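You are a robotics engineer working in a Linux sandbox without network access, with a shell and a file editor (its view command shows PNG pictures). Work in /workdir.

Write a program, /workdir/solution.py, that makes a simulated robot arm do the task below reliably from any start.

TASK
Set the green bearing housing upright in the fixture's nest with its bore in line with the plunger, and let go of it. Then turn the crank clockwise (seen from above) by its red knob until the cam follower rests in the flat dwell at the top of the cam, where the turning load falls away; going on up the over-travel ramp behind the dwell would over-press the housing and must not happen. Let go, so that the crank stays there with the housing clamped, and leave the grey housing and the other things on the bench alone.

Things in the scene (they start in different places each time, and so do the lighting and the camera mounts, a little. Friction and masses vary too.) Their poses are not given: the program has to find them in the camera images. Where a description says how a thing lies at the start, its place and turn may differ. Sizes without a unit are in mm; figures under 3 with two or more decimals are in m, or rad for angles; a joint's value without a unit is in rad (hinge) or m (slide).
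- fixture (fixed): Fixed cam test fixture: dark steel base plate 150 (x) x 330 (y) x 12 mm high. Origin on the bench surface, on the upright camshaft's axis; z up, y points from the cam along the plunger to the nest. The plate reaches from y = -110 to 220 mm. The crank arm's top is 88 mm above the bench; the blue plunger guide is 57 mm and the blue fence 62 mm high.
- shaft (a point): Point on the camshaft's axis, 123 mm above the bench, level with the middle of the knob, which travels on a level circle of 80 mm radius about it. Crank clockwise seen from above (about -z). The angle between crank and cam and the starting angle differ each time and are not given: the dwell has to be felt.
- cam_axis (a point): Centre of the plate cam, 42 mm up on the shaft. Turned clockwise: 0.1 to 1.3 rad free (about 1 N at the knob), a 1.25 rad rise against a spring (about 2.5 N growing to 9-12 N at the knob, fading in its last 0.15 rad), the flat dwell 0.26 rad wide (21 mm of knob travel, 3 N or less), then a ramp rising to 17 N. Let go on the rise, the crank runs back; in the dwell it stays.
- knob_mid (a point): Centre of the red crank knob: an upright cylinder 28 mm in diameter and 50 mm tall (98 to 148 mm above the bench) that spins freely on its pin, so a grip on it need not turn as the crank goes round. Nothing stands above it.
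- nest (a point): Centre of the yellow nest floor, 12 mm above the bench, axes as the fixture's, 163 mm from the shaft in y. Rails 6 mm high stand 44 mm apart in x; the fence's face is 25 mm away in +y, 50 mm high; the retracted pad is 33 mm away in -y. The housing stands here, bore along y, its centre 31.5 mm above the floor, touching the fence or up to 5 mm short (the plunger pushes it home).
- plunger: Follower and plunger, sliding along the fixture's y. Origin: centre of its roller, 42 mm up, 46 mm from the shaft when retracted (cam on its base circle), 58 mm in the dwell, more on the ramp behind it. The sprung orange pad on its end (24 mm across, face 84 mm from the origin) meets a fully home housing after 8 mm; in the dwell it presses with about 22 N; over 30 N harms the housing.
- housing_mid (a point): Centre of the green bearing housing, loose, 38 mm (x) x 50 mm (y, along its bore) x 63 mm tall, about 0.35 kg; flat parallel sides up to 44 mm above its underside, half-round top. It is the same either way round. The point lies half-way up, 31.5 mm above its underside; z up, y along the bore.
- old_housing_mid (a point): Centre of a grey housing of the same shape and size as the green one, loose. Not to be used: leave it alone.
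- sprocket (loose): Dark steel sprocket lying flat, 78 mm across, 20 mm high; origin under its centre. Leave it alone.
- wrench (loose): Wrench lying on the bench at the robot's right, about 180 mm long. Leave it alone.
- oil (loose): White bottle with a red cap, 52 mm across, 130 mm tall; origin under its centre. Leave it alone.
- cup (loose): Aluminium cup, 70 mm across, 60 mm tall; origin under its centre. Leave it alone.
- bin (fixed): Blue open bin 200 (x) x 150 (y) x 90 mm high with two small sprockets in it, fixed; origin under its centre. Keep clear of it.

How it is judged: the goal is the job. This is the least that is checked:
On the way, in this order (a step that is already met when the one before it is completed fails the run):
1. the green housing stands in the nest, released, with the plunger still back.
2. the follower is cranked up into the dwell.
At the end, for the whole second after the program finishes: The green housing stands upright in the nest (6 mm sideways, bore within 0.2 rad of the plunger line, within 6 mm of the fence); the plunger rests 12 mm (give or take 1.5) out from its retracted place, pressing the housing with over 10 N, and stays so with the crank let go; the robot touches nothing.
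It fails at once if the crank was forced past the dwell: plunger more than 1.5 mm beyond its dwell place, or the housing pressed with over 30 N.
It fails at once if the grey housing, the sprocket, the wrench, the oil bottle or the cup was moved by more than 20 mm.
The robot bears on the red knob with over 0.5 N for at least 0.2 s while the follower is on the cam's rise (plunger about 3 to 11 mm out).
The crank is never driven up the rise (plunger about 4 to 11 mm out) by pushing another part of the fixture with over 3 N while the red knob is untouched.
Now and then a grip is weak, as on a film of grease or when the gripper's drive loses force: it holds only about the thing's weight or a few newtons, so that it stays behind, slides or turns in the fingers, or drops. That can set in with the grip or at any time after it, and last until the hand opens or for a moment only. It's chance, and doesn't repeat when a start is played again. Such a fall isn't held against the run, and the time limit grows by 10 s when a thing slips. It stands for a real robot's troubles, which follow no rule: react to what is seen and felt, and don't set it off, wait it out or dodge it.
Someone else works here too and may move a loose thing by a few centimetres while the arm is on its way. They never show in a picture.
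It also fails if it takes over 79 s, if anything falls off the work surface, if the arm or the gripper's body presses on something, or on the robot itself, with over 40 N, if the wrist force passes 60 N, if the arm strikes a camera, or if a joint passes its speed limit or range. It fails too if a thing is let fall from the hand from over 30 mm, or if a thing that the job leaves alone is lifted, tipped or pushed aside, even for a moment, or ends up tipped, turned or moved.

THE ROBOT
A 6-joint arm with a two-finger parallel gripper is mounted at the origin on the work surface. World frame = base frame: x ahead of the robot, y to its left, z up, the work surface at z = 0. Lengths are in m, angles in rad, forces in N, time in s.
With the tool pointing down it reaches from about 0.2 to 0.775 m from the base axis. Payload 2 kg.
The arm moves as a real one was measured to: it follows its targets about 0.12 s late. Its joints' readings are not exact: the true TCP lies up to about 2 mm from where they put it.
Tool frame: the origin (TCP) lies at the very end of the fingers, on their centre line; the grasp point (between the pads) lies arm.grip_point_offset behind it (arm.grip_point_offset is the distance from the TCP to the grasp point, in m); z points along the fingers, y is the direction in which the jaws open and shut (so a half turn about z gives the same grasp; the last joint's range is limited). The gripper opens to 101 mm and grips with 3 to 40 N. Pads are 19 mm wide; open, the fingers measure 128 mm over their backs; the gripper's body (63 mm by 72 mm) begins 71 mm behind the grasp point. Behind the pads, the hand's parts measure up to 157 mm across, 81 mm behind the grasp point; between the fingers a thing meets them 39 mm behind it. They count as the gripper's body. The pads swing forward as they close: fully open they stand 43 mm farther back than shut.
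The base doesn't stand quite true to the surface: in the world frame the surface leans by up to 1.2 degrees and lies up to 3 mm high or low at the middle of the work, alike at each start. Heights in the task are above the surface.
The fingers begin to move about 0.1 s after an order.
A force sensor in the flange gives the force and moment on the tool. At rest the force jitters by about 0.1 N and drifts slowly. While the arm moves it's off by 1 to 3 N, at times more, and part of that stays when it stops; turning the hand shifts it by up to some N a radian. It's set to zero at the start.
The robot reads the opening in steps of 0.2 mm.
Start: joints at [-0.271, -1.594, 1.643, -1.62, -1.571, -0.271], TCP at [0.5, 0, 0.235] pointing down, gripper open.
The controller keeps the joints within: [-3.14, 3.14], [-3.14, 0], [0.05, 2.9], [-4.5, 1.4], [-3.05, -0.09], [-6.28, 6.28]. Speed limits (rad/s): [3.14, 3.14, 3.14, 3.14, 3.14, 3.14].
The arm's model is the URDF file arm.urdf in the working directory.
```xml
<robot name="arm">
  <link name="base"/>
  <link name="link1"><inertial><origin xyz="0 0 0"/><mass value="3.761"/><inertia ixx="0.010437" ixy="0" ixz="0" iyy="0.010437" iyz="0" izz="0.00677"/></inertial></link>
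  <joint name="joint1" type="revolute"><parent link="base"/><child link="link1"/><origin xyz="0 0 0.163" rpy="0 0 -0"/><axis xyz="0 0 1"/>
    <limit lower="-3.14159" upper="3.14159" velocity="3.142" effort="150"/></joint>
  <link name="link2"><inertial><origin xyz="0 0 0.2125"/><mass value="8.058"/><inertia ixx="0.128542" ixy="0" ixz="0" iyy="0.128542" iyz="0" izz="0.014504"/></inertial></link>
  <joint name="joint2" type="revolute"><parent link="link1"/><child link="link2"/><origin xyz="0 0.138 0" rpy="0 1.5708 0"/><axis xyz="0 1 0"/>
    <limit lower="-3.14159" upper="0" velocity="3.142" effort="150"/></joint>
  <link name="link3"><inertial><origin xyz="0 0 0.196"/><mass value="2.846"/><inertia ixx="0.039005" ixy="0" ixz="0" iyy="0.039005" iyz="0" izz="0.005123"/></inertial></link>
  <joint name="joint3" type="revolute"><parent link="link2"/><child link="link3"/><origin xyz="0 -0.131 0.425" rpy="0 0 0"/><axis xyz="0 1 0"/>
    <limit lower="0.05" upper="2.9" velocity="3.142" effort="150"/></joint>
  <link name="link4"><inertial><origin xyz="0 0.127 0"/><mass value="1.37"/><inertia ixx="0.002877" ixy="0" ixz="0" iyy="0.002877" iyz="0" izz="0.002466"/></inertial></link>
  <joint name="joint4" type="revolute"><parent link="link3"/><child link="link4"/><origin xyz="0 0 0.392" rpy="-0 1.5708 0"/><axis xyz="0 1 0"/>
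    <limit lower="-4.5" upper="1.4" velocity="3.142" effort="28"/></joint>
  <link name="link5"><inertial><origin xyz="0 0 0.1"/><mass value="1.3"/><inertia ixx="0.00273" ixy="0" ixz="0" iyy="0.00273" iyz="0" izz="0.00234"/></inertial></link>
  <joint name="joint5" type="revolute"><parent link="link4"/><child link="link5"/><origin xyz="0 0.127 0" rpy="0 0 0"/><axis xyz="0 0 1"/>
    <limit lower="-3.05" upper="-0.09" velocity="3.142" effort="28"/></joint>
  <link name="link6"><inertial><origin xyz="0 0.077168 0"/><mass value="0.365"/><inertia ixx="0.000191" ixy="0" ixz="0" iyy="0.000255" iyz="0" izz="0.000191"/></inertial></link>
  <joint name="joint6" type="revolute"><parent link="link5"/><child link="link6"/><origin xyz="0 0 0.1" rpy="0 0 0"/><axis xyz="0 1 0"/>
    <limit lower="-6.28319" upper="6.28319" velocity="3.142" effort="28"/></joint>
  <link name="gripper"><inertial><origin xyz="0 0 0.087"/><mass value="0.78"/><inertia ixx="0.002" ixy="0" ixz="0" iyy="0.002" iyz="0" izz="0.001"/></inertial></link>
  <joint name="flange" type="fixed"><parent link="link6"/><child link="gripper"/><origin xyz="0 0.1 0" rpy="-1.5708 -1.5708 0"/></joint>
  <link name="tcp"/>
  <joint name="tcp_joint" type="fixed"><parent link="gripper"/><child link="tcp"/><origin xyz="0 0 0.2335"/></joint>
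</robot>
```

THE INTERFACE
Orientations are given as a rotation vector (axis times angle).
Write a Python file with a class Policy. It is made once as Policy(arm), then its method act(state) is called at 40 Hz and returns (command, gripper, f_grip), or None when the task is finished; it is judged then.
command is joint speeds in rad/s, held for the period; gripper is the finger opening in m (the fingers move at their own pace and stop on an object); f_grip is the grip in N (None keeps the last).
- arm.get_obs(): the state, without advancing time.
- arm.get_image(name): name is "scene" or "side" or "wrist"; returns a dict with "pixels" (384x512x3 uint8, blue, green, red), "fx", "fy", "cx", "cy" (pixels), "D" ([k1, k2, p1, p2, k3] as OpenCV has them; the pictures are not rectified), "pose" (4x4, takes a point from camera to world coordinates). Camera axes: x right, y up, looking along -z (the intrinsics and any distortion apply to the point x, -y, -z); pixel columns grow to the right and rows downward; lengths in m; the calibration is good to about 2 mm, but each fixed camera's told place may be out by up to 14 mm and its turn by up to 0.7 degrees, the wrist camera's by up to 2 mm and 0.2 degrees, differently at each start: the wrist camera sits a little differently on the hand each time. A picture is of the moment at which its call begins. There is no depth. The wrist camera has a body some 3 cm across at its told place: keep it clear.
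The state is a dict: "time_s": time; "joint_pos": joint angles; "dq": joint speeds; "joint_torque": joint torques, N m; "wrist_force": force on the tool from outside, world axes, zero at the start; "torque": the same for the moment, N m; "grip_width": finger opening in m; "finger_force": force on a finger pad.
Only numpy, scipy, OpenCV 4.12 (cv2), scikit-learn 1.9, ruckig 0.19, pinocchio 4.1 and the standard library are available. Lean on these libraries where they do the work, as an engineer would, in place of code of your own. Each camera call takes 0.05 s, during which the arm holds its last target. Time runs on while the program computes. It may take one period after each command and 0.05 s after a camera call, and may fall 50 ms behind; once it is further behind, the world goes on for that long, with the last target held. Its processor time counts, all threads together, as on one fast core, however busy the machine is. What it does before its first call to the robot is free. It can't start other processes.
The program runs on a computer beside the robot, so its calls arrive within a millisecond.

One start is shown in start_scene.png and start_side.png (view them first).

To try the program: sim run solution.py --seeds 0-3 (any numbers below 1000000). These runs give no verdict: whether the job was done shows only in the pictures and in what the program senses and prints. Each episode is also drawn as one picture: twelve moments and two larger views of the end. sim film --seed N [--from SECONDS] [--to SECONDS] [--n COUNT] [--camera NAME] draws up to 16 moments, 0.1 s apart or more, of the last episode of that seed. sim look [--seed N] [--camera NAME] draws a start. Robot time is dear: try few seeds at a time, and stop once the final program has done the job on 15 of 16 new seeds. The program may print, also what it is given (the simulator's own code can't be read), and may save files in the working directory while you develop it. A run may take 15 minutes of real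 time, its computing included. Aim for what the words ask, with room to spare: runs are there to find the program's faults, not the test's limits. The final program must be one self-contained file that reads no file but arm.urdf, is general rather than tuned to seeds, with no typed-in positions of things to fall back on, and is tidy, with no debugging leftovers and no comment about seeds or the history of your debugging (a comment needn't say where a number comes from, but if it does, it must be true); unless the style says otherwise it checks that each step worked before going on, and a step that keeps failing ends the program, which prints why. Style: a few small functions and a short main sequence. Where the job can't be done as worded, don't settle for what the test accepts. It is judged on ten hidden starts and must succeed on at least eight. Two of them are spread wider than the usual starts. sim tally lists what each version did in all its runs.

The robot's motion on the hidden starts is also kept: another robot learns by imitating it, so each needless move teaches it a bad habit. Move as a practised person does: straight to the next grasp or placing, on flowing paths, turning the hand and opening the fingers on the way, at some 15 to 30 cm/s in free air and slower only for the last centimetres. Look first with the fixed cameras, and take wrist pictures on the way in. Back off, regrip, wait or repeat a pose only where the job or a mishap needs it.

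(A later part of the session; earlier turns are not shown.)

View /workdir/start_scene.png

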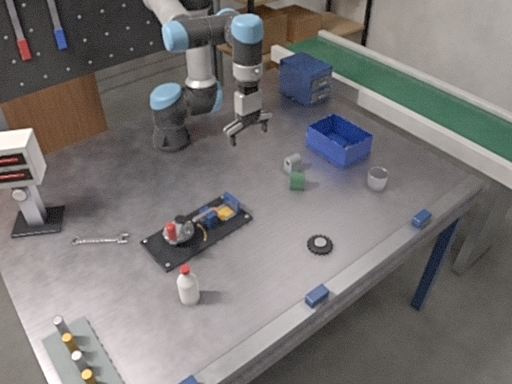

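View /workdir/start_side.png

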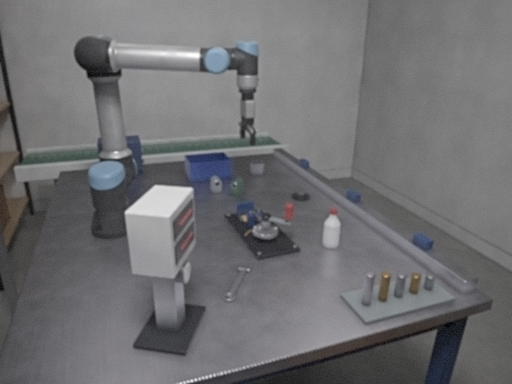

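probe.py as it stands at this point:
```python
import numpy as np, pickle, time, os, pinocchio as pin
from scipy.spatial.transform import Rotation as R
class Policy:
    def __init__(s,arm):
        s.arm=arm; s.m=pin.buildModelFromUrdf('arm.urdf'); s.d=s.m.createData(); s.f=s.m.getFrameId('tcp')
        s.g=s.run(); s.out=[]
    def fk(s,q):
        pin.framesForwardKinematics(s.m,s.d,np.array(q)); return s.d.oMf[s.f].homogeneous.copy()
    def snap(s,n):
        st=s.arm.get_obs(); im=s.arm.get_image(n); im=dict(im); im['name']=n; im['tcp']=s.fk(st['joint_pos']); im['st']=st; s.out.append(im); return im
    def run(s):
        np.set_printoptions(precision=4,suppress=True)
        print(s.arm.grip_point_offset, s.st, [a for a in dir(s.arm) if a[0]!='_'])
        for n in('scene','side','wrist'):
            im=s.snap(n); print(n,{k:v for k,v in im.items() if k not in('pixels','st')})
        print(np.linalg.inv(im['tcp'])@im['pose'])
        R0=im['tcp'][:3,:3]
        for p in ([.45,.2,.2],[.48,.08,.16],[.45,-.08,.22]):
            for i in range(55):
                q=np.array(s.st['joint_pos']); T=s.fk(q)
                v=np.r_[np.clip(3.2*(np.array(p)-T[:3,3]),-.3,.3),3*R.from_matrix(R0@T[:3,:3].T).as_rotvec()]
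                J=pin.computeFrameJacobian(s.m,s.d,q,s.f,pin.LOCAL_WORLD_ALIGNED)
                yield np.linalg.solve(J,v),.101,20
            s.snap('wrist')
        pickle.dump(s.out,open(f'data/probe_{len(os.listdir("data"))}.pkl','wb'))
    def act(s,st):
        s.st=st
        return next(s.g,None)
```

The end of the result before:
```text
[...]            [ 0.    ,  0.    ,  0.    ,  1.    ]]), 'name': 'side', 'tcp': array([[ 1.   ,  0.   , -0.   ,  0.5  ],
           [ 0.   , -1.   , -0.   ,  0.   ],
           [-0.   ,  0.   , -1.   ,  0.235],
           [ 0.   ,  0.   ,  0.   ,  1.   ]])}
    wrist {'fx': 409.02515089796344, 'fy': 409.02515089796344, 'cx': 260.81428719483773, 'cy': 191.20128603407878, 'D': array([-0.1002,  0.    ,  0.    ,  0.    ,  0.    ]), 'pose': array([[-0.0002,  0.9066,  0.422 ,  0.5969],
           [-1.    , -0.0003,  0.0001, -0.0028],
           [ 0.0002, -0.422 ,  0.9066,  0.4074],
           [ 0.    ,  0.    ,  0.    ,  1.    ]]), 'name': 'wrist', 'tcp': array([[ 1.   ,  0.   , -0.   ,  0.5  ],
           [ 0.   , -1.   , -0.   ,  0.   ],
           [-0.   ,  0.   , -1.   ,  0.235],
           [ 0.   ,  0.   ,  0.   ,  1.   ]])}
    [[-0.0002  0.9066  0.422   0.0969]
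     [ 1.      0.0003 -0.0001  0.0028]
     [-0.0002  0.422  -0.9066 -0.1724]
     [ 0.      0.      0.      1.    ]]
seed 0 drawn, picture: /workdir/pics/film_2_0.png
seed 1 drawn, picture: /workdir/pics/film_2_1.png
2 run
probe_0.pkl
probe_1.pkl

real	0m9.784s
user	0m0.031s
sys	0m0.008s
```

```bash
cd /workdir; python3 -c "
import cv2,numpy as np,pickle
r=[]
for k in (0,1):
  o=pickle.load(open(f'data/probe_{k}.pkl','rb'))
  r.append(np.hstack([i['pixels'] for i in o[3:6]]))
cv2.imwrite('m.png',np.vstack(r))
cv2.imwrite('m2.png',cv2.resize(o[4]['pixels'],None,fx=3,fy=3,interpolation=cv2.INTER_CUBIC))
"
```

View /workdir/m.png

View /workdir/pics/film_2_0.png

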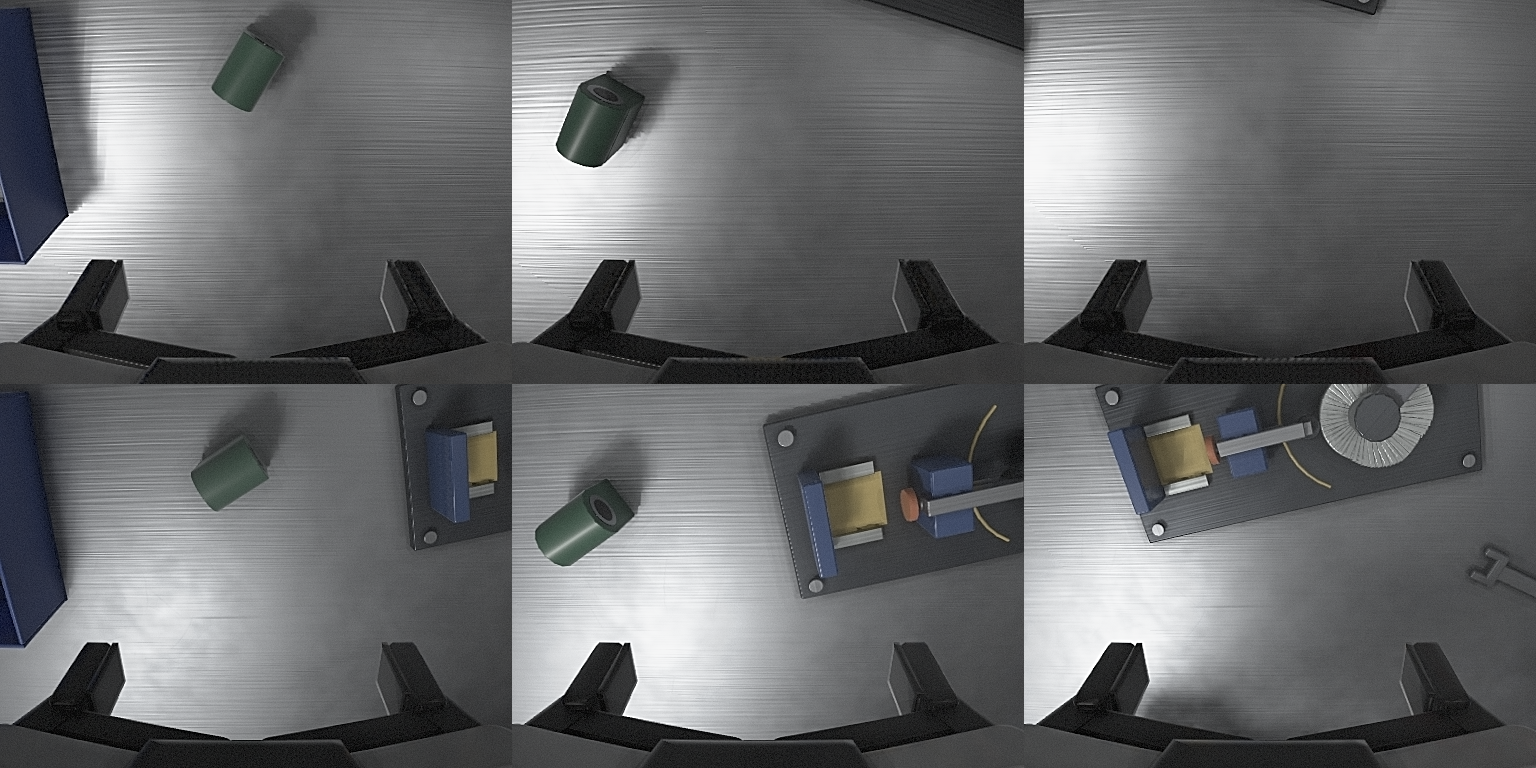

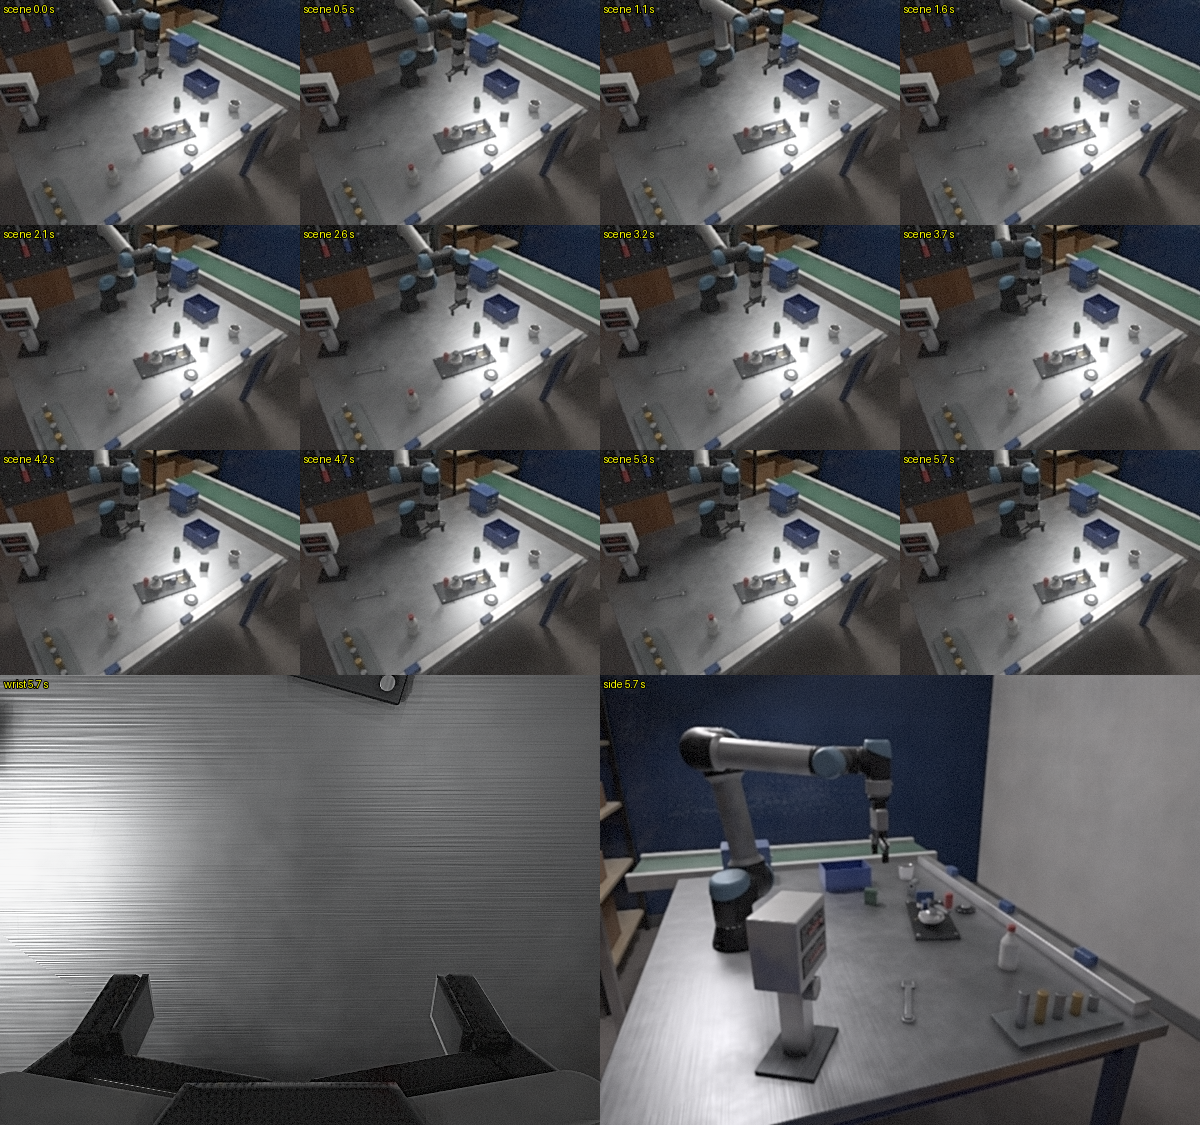

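```bash
cd /workdir; python3 - <<'E'
s=open('probe.py').read()
s=s.replace("        print(s.arm.grip_point_offset, s.st, [a for a in dir(s.arm) if a[0]!='_'])\n","").replace("; print(n,{k:v for k,v in im.items() if k not in('pixels','st')})","").replace("        print(np.linalg.inv(im['tcp'])@im['pose'])\n","")
s=s.replace("for p in ([.45,.2,.2],[.48,.08,.16],[.45,-.08,.22]):\n            for i in range(55):","for p,yaw in (([.6,0,.24],0),([.58,.22,.2],0),([.55,.22,.14],-.8),([.56,.12,.17],-1.57),([.56,-.04,.2],-1.57)):\n            R0=R.from_euler('z',yaw).as_matrix()@np.diag([1,-1,-1])\n            for i in range(32):")
s=s.replace(",.101,20",",.065,20").replace('len(os.listdir("data"))','len(os.listdir("data")):02d')
open('probe.py','w').write(s)
E
mv data data0; mkdir data; sim run probe.py --seeds 0-7 | grep -v drawn; python3 -c "
import cv2,numpy as np,pickle
r=[]
for k in range(8):
  o=pickle.load(open(f'data/probe_{k:02d}.pkl','rb'))
  r.append(np.hstack([i['pixels'] for i in o[4:8]]))
cv2.imwrite('m.png',np.vstack(r[:4]));cv2.imwrite('m2.png',np.vstack(r[4:]))
"
```

View /workdir/m.png

View /workdir/m2.png

```text
seed 0: ran (5.7 s)
  peaks (forces smoothed over 0.04 s; joint_speed as a share of its limit): {'wrist_N': 2.64, 'joint_speed': 0.66}
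seed 1: ran (5.7 s)
  peaks (forces smoothed over 0.04 s; joint_speed as a share of its limit): {'wrist_N': 2.64, 'joint_speed': 0.66}
seed 2: ran (5.7 s)
  peaks (forces smoothed over 0.04 s; joint_speed as a share of its limit): {'wrist_N': 2.64, 'joint_speed': 0.66}; upsets: ['housing was moved 19 mm at 2.1 s']
seed 3: ran (5.7 s)
  peaks (forces smoothed over 0.04 s; joint_speed as a share of its limit): {'wrist_N': 2.64, 'joint_speed': 0.66}; upsets: ['housing was moved 25 mm at 0.6 s']
seed 4: ran (5.7 s)
  peaks (forces smoothed over 0.04 s; joint_speed as a share of its limit): {'wrist_N': 2.64, 'joint_speed': 0.66}
seed 5: ran (5.7 s)
  peaks (forces smoothed over 0.04 s; joint_speed as a share of its limit): {'wrist_N': 2.63, 'joint_speed': 0.66}
seed 6: ran (5.7 s)
  peaks (forces smoothed over 0.04 s; joint_speed as a share of its limit): {'wrist_N': 2.64, 'joint_speed': 0.66}
seed 7: ran (5.7 s)
  peaks (forces smoothed over 0.04 s; joint_speed as a share of its limit): {'wrist_N': 2.64, 'joint_speed': 0.66}
8 run
```

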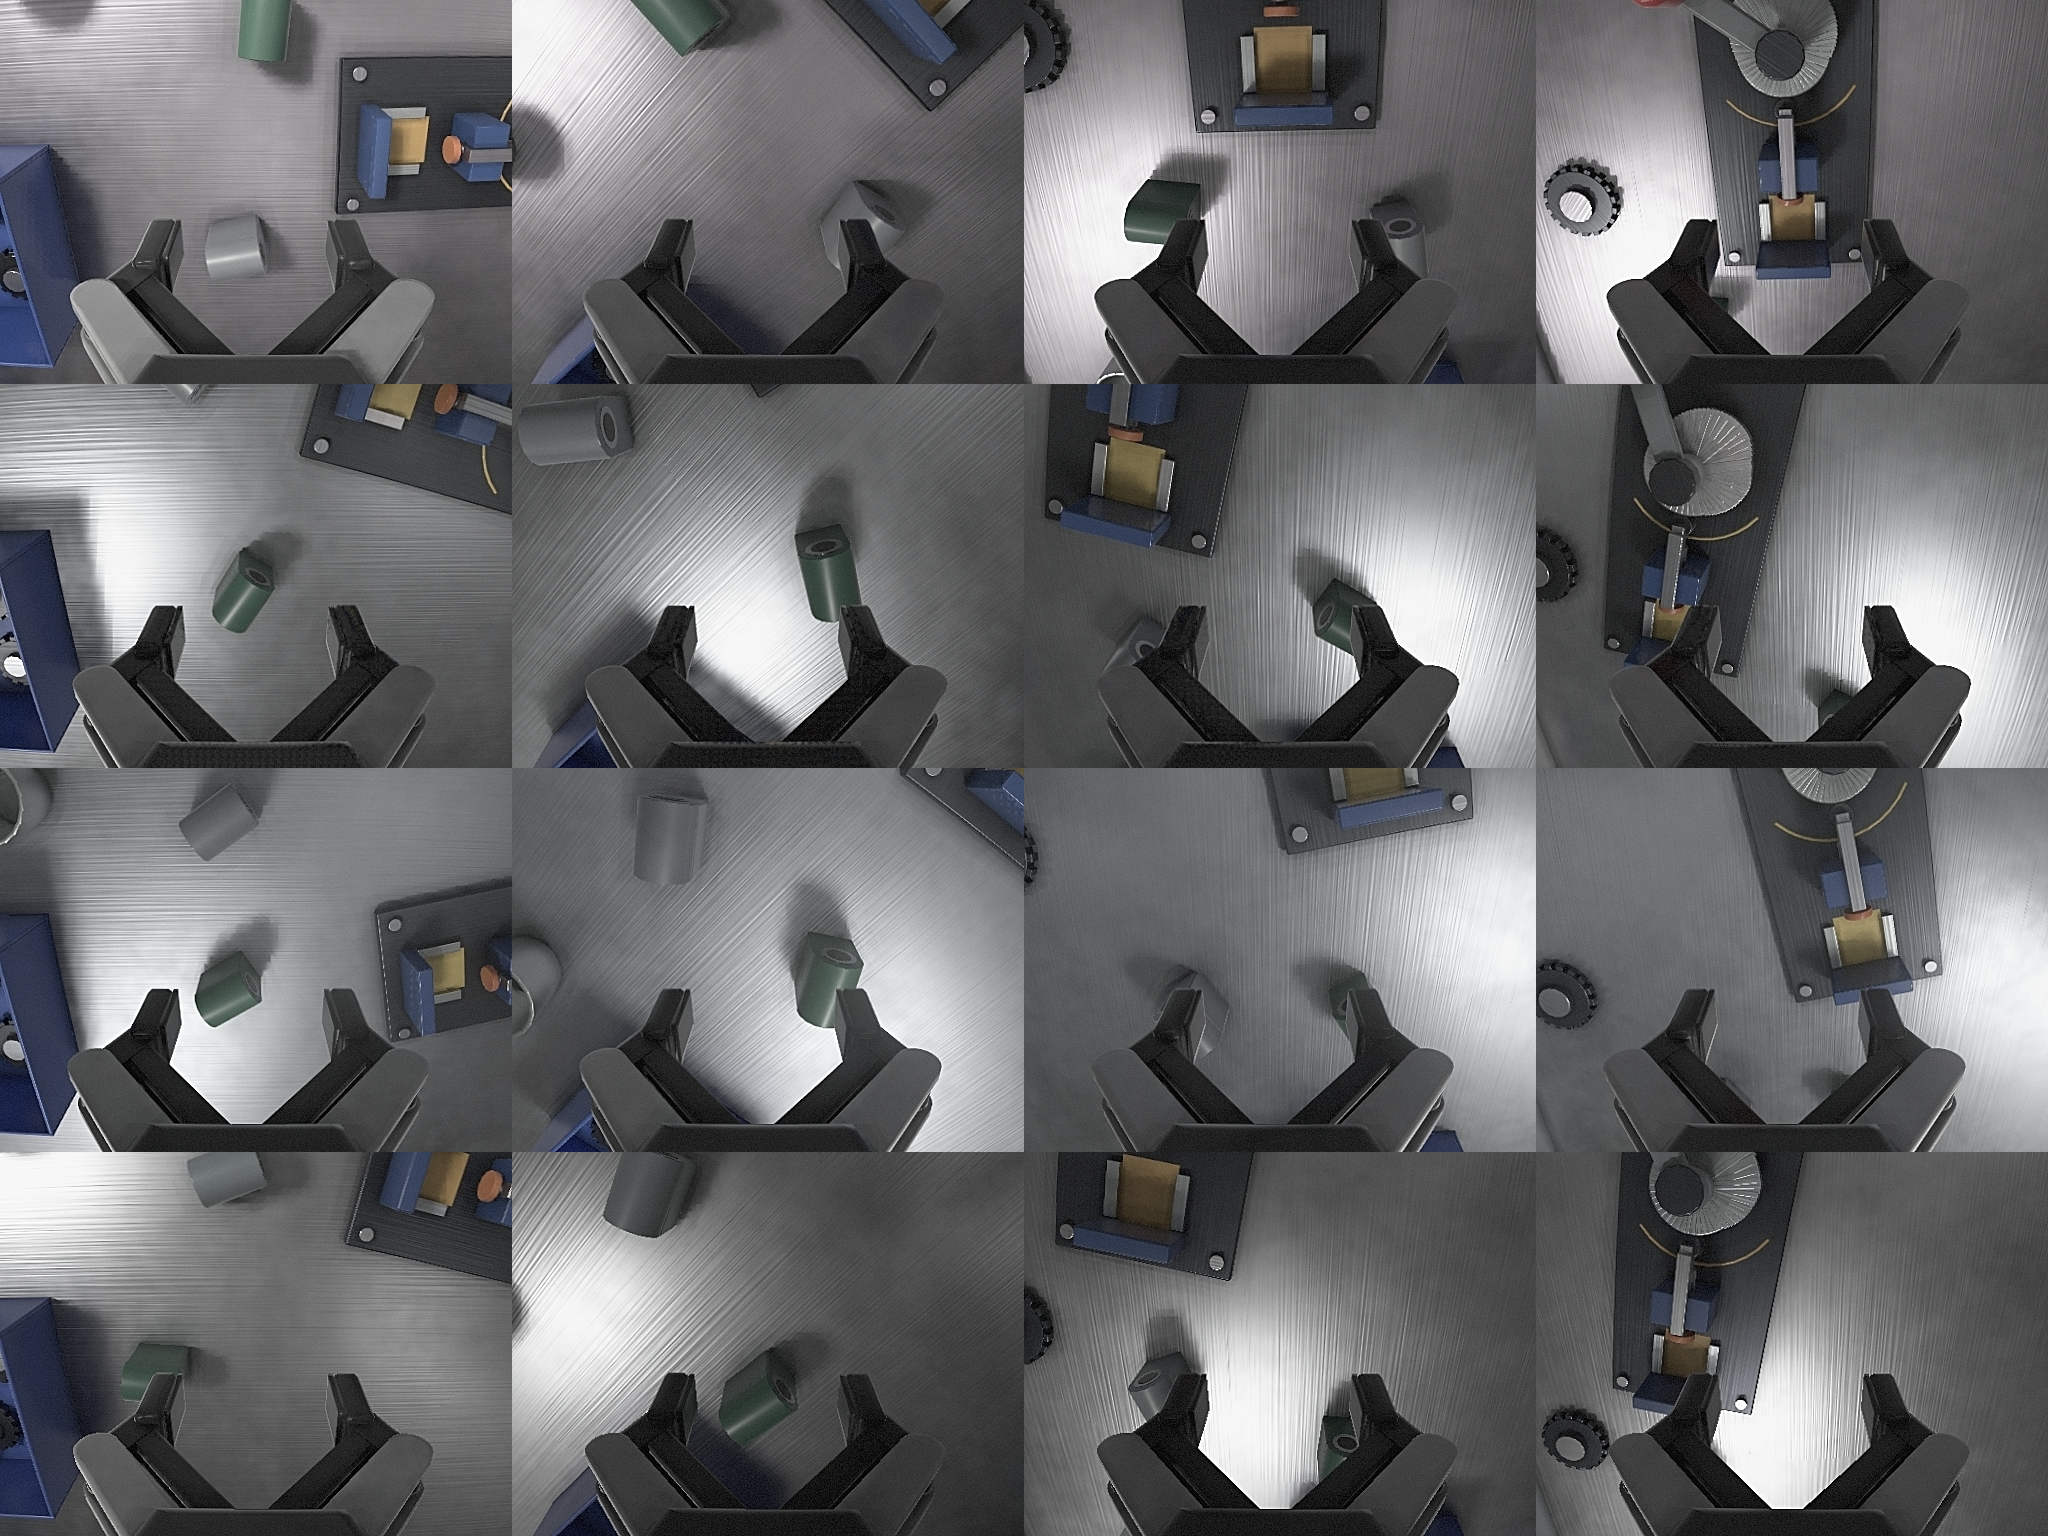

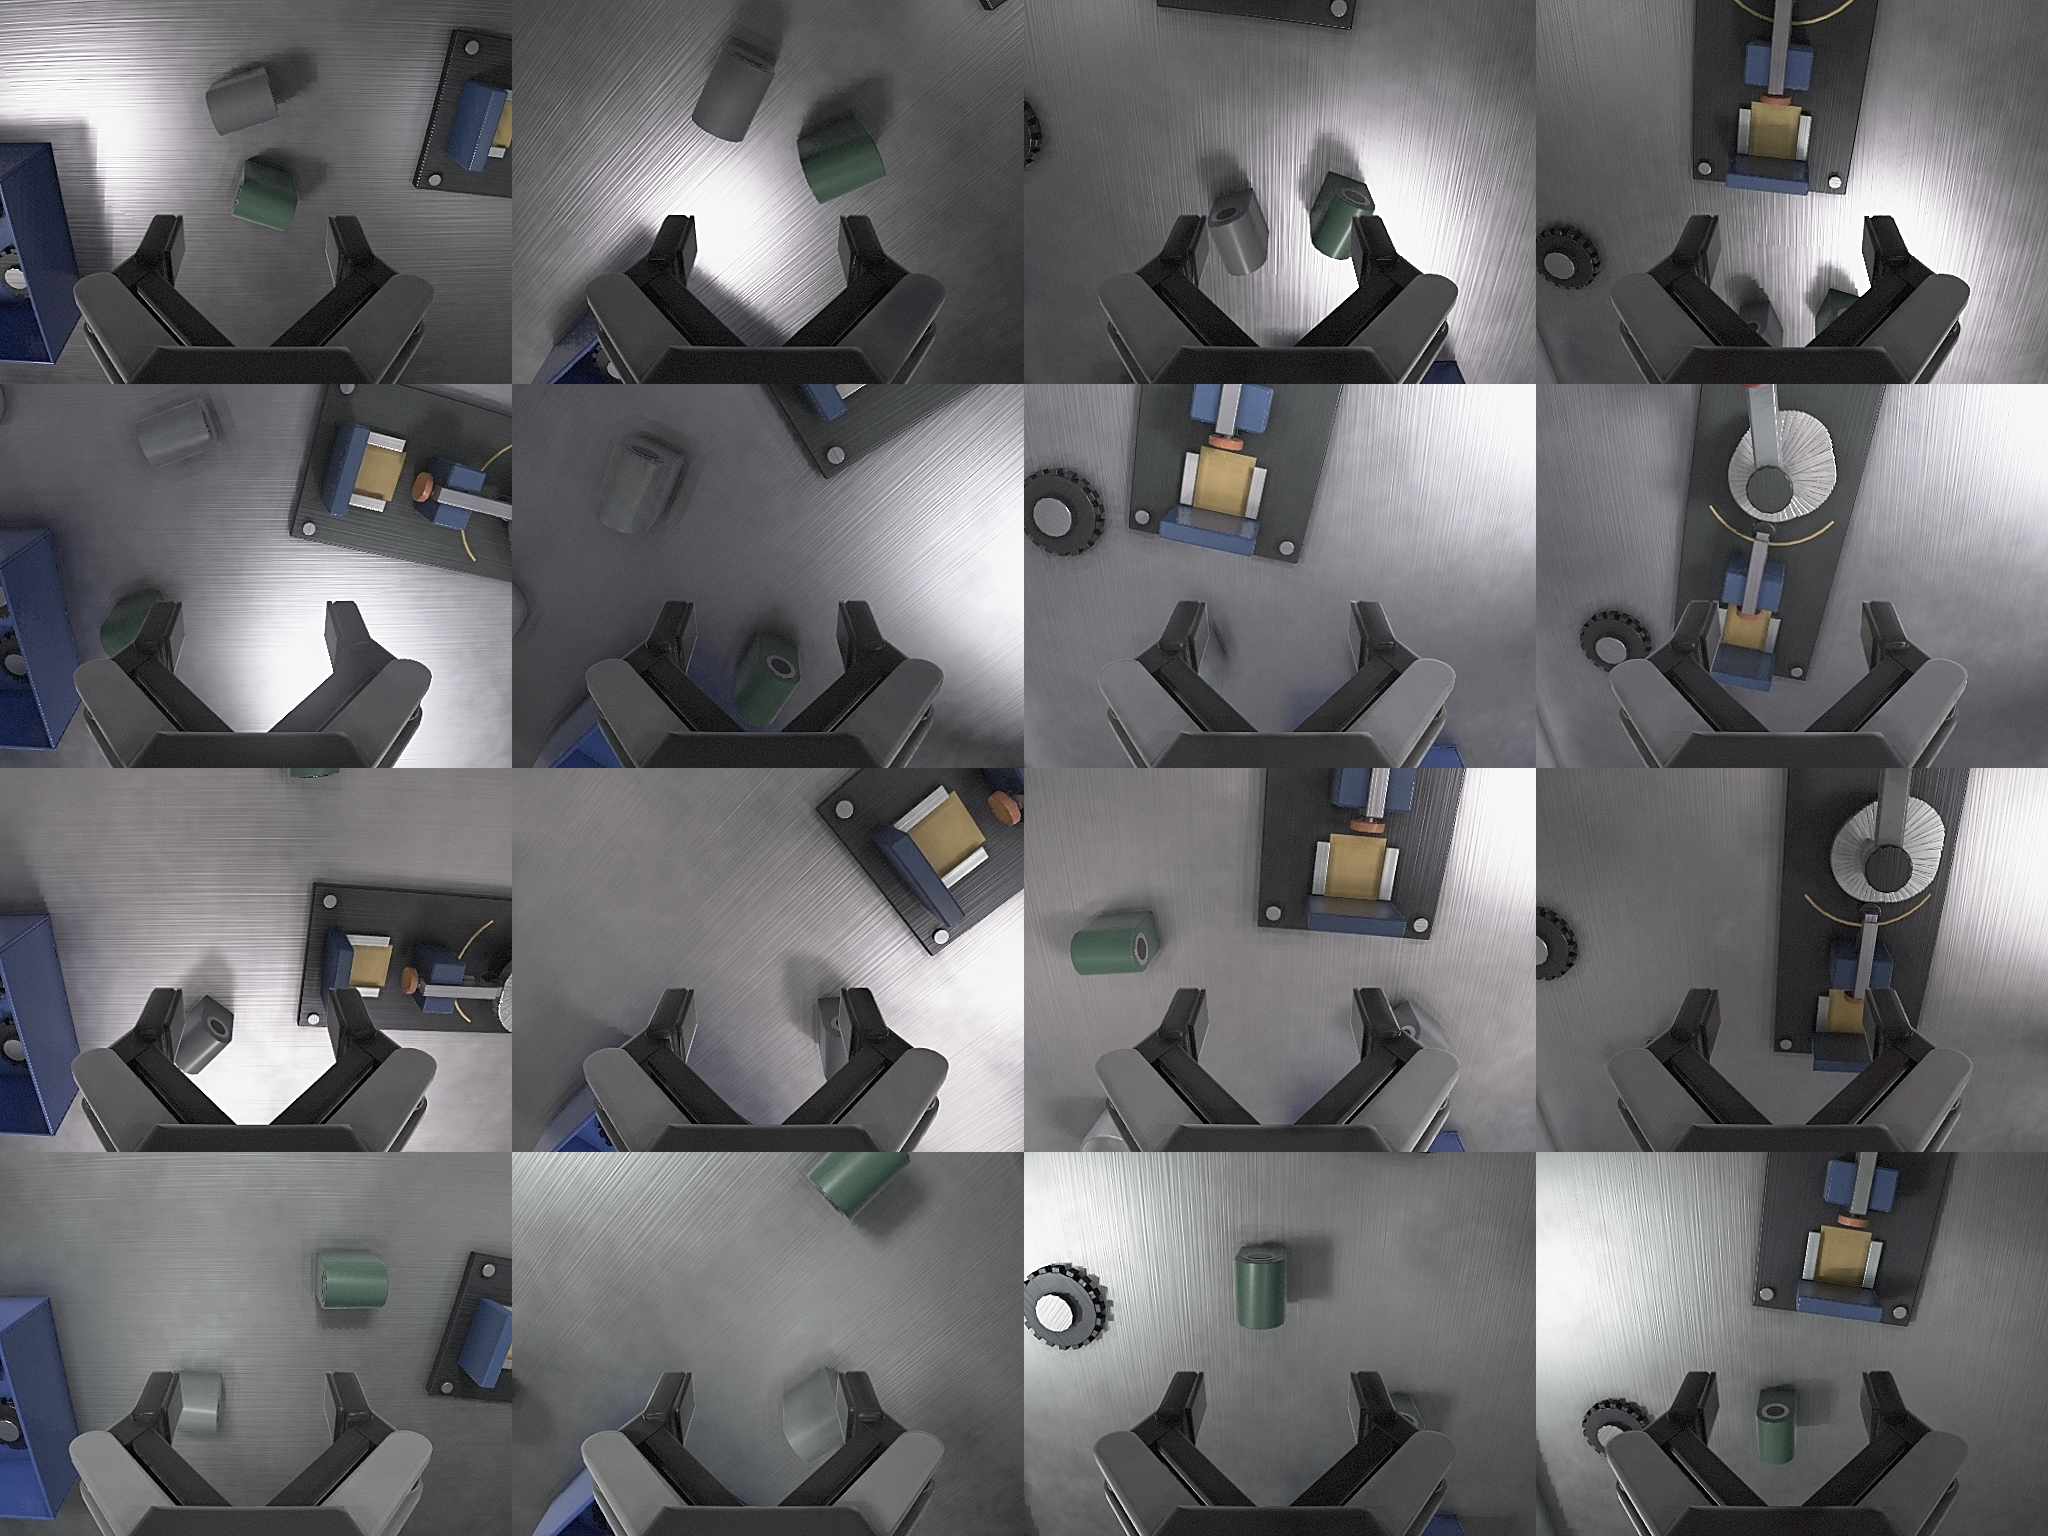

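```bash
cd /workdir; cat > v1.py <<'E'
import cv2,numpy as np,pickle
def chroma(px):
    f=cv2.GaussianBlur(px,(0,0),.8).astype(np.float32)
    m=np.median(f[::4,::4].reshape(-1,3)/ (f[::4,::4].reshape(-1,3).mean(1,keepdims=True)+1),0)
    f=np.log(f/m+12)
    b,g,r=f[...,0],f[...,1],f[...,2]
    return np.dstack([b-np.maximum(g,r), g-np.maximum(b,r), r-np.maximum(g,b)]), np.minimum(r,g)-b
rows=[]
for k in range(8):
    o=pickle.load(open(f'data/probe_{k:02d}.pkl','rb'))
    t=[]
    for i,sl in((0,np.s_[120:280,180:400]),(1,np.s_[140:300,150:370])):
        c,y=chroma(o[i]['pixels'])
        t+=[o[i]['pixels'][sl],np.clip(c*[500,1200,400],0,255).astype(np.uint8)[sl]]
    rows.append(cv2.resize(np.hstack(t),None,fx=2,fy=2,interpolation=cv2.INTER_NEAREST))
cv2.imwrite('m.png',np.vstack(rows[:4]));cv2.imwrite('m2.png',np.vstack(rows[4:]))
rows=[]
for k,i in ((0,6),(1,5),(2,5),(4,6),(5,5),(7,6)):
    o=pickle.load(open(f'data/probe_{k:02d}.pkl','rb'))
    c,y=chroma(o[i]['pixels']); rows.append(np.clip(c*[500,1200,400],0,255).astype(np.uint8))
cv2.imwrite('m3.png',np.vstack([np.hstack(rows[:3]),np.hstack(rows[3:])]))
E
python3 v1.py
```

View /workdir/m.png

View /workdir/m3.png

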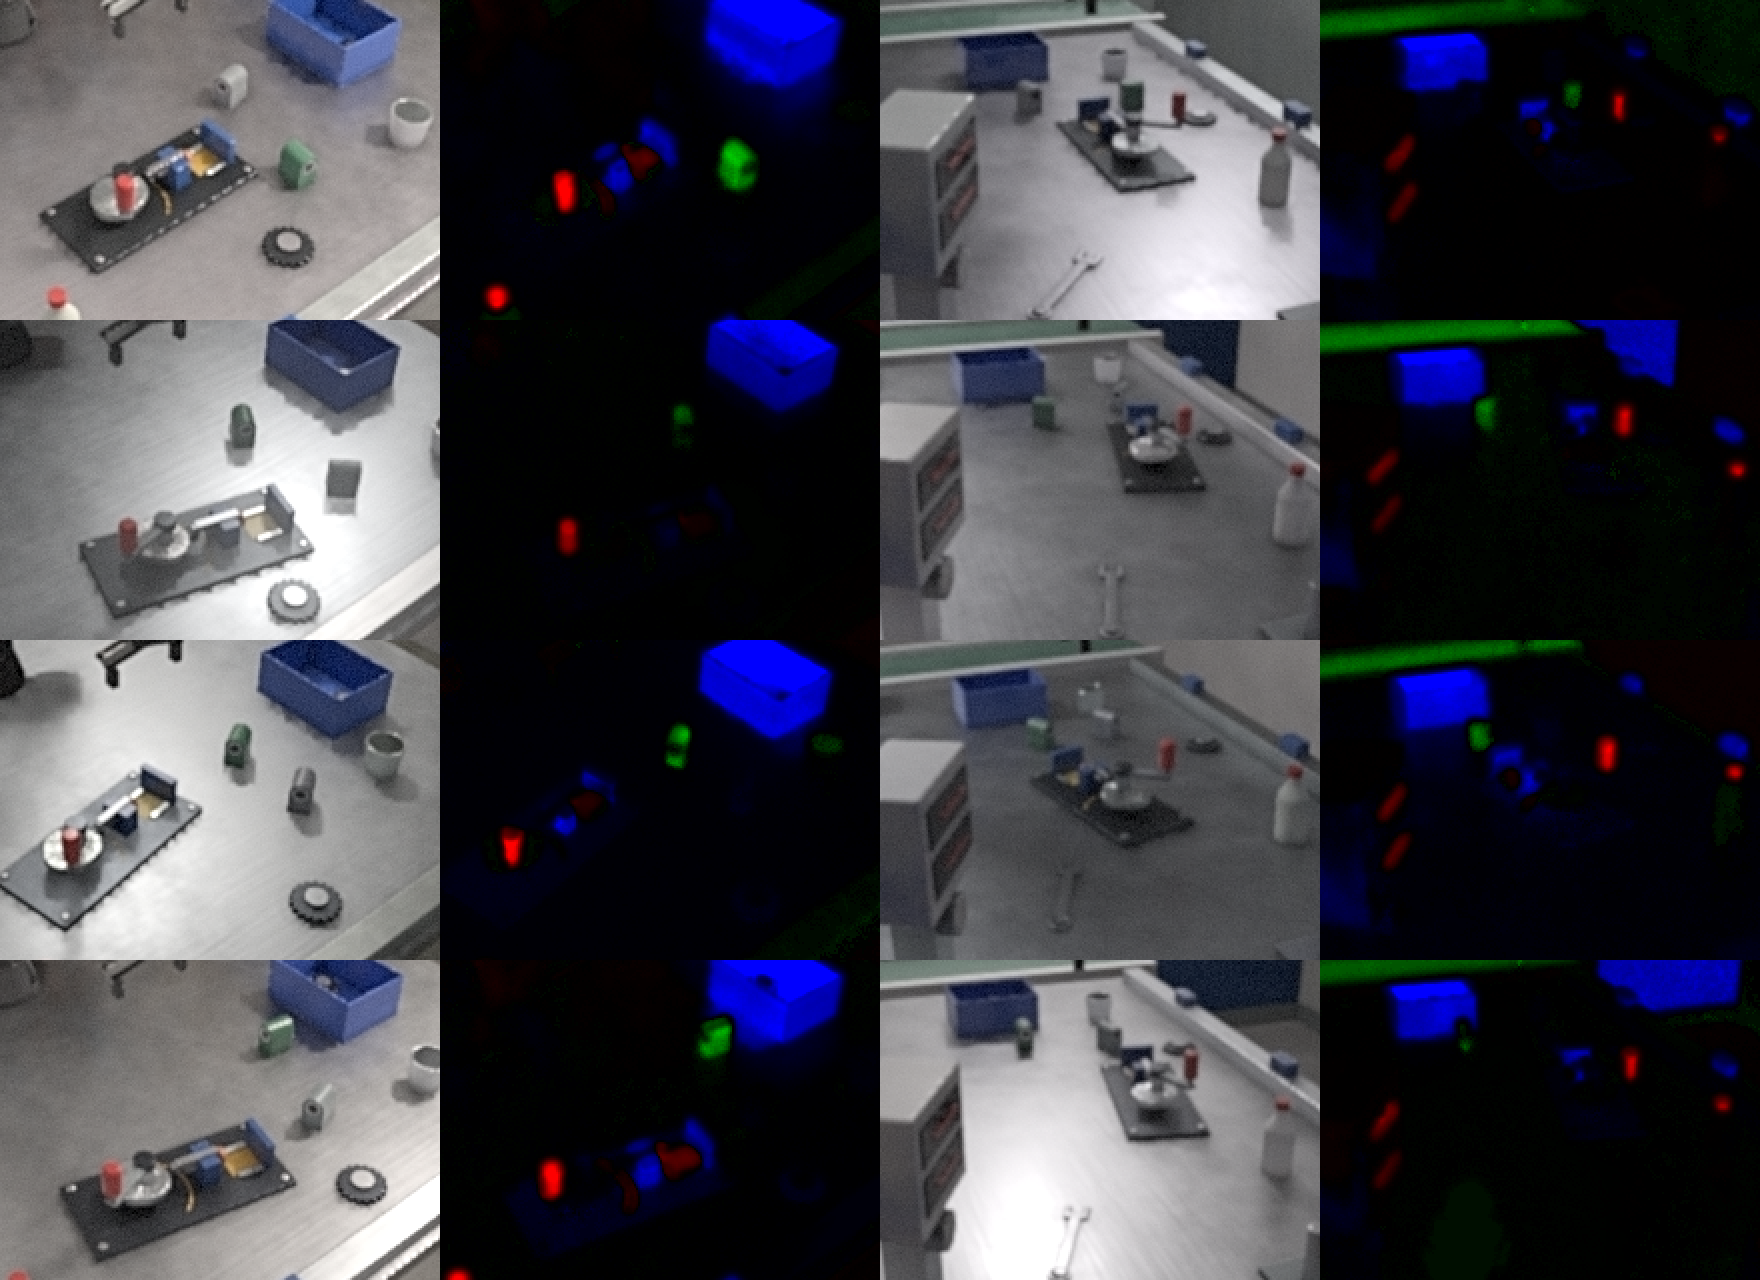

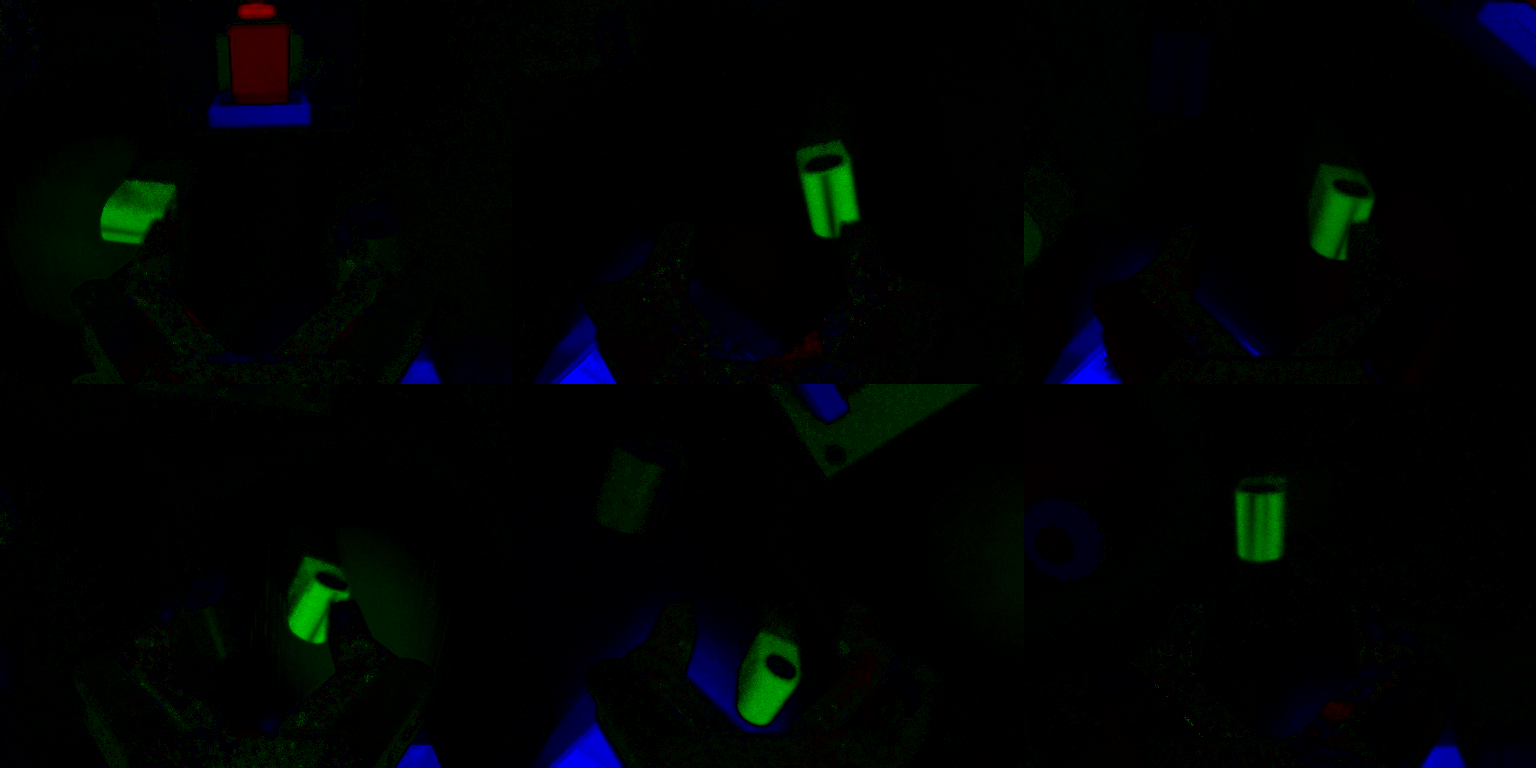

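```bash
cd /workdir; python3 -c "
import cv2,numpy as np,pickle
L=lambda k,i:pickle.load(open(f'data/probe_{k:02d}.pkl','rb'))[i]['pixels']
z=lambda a:cv2.resize(a,None,fx=4,fy=4,interpolation=cv2.INTER_CUBIC)
cv2.imwrite('m.png',np.vstack([np.hstack([z(L(6,6)[0:190,220:450]),z(L(5,4)[0:190,282:512])]),np.hstack([z(L(4,7)[10:200,130:360]),z(L(5,5)[180:370,150:380])])]))
"
```

View /workdir/m.png

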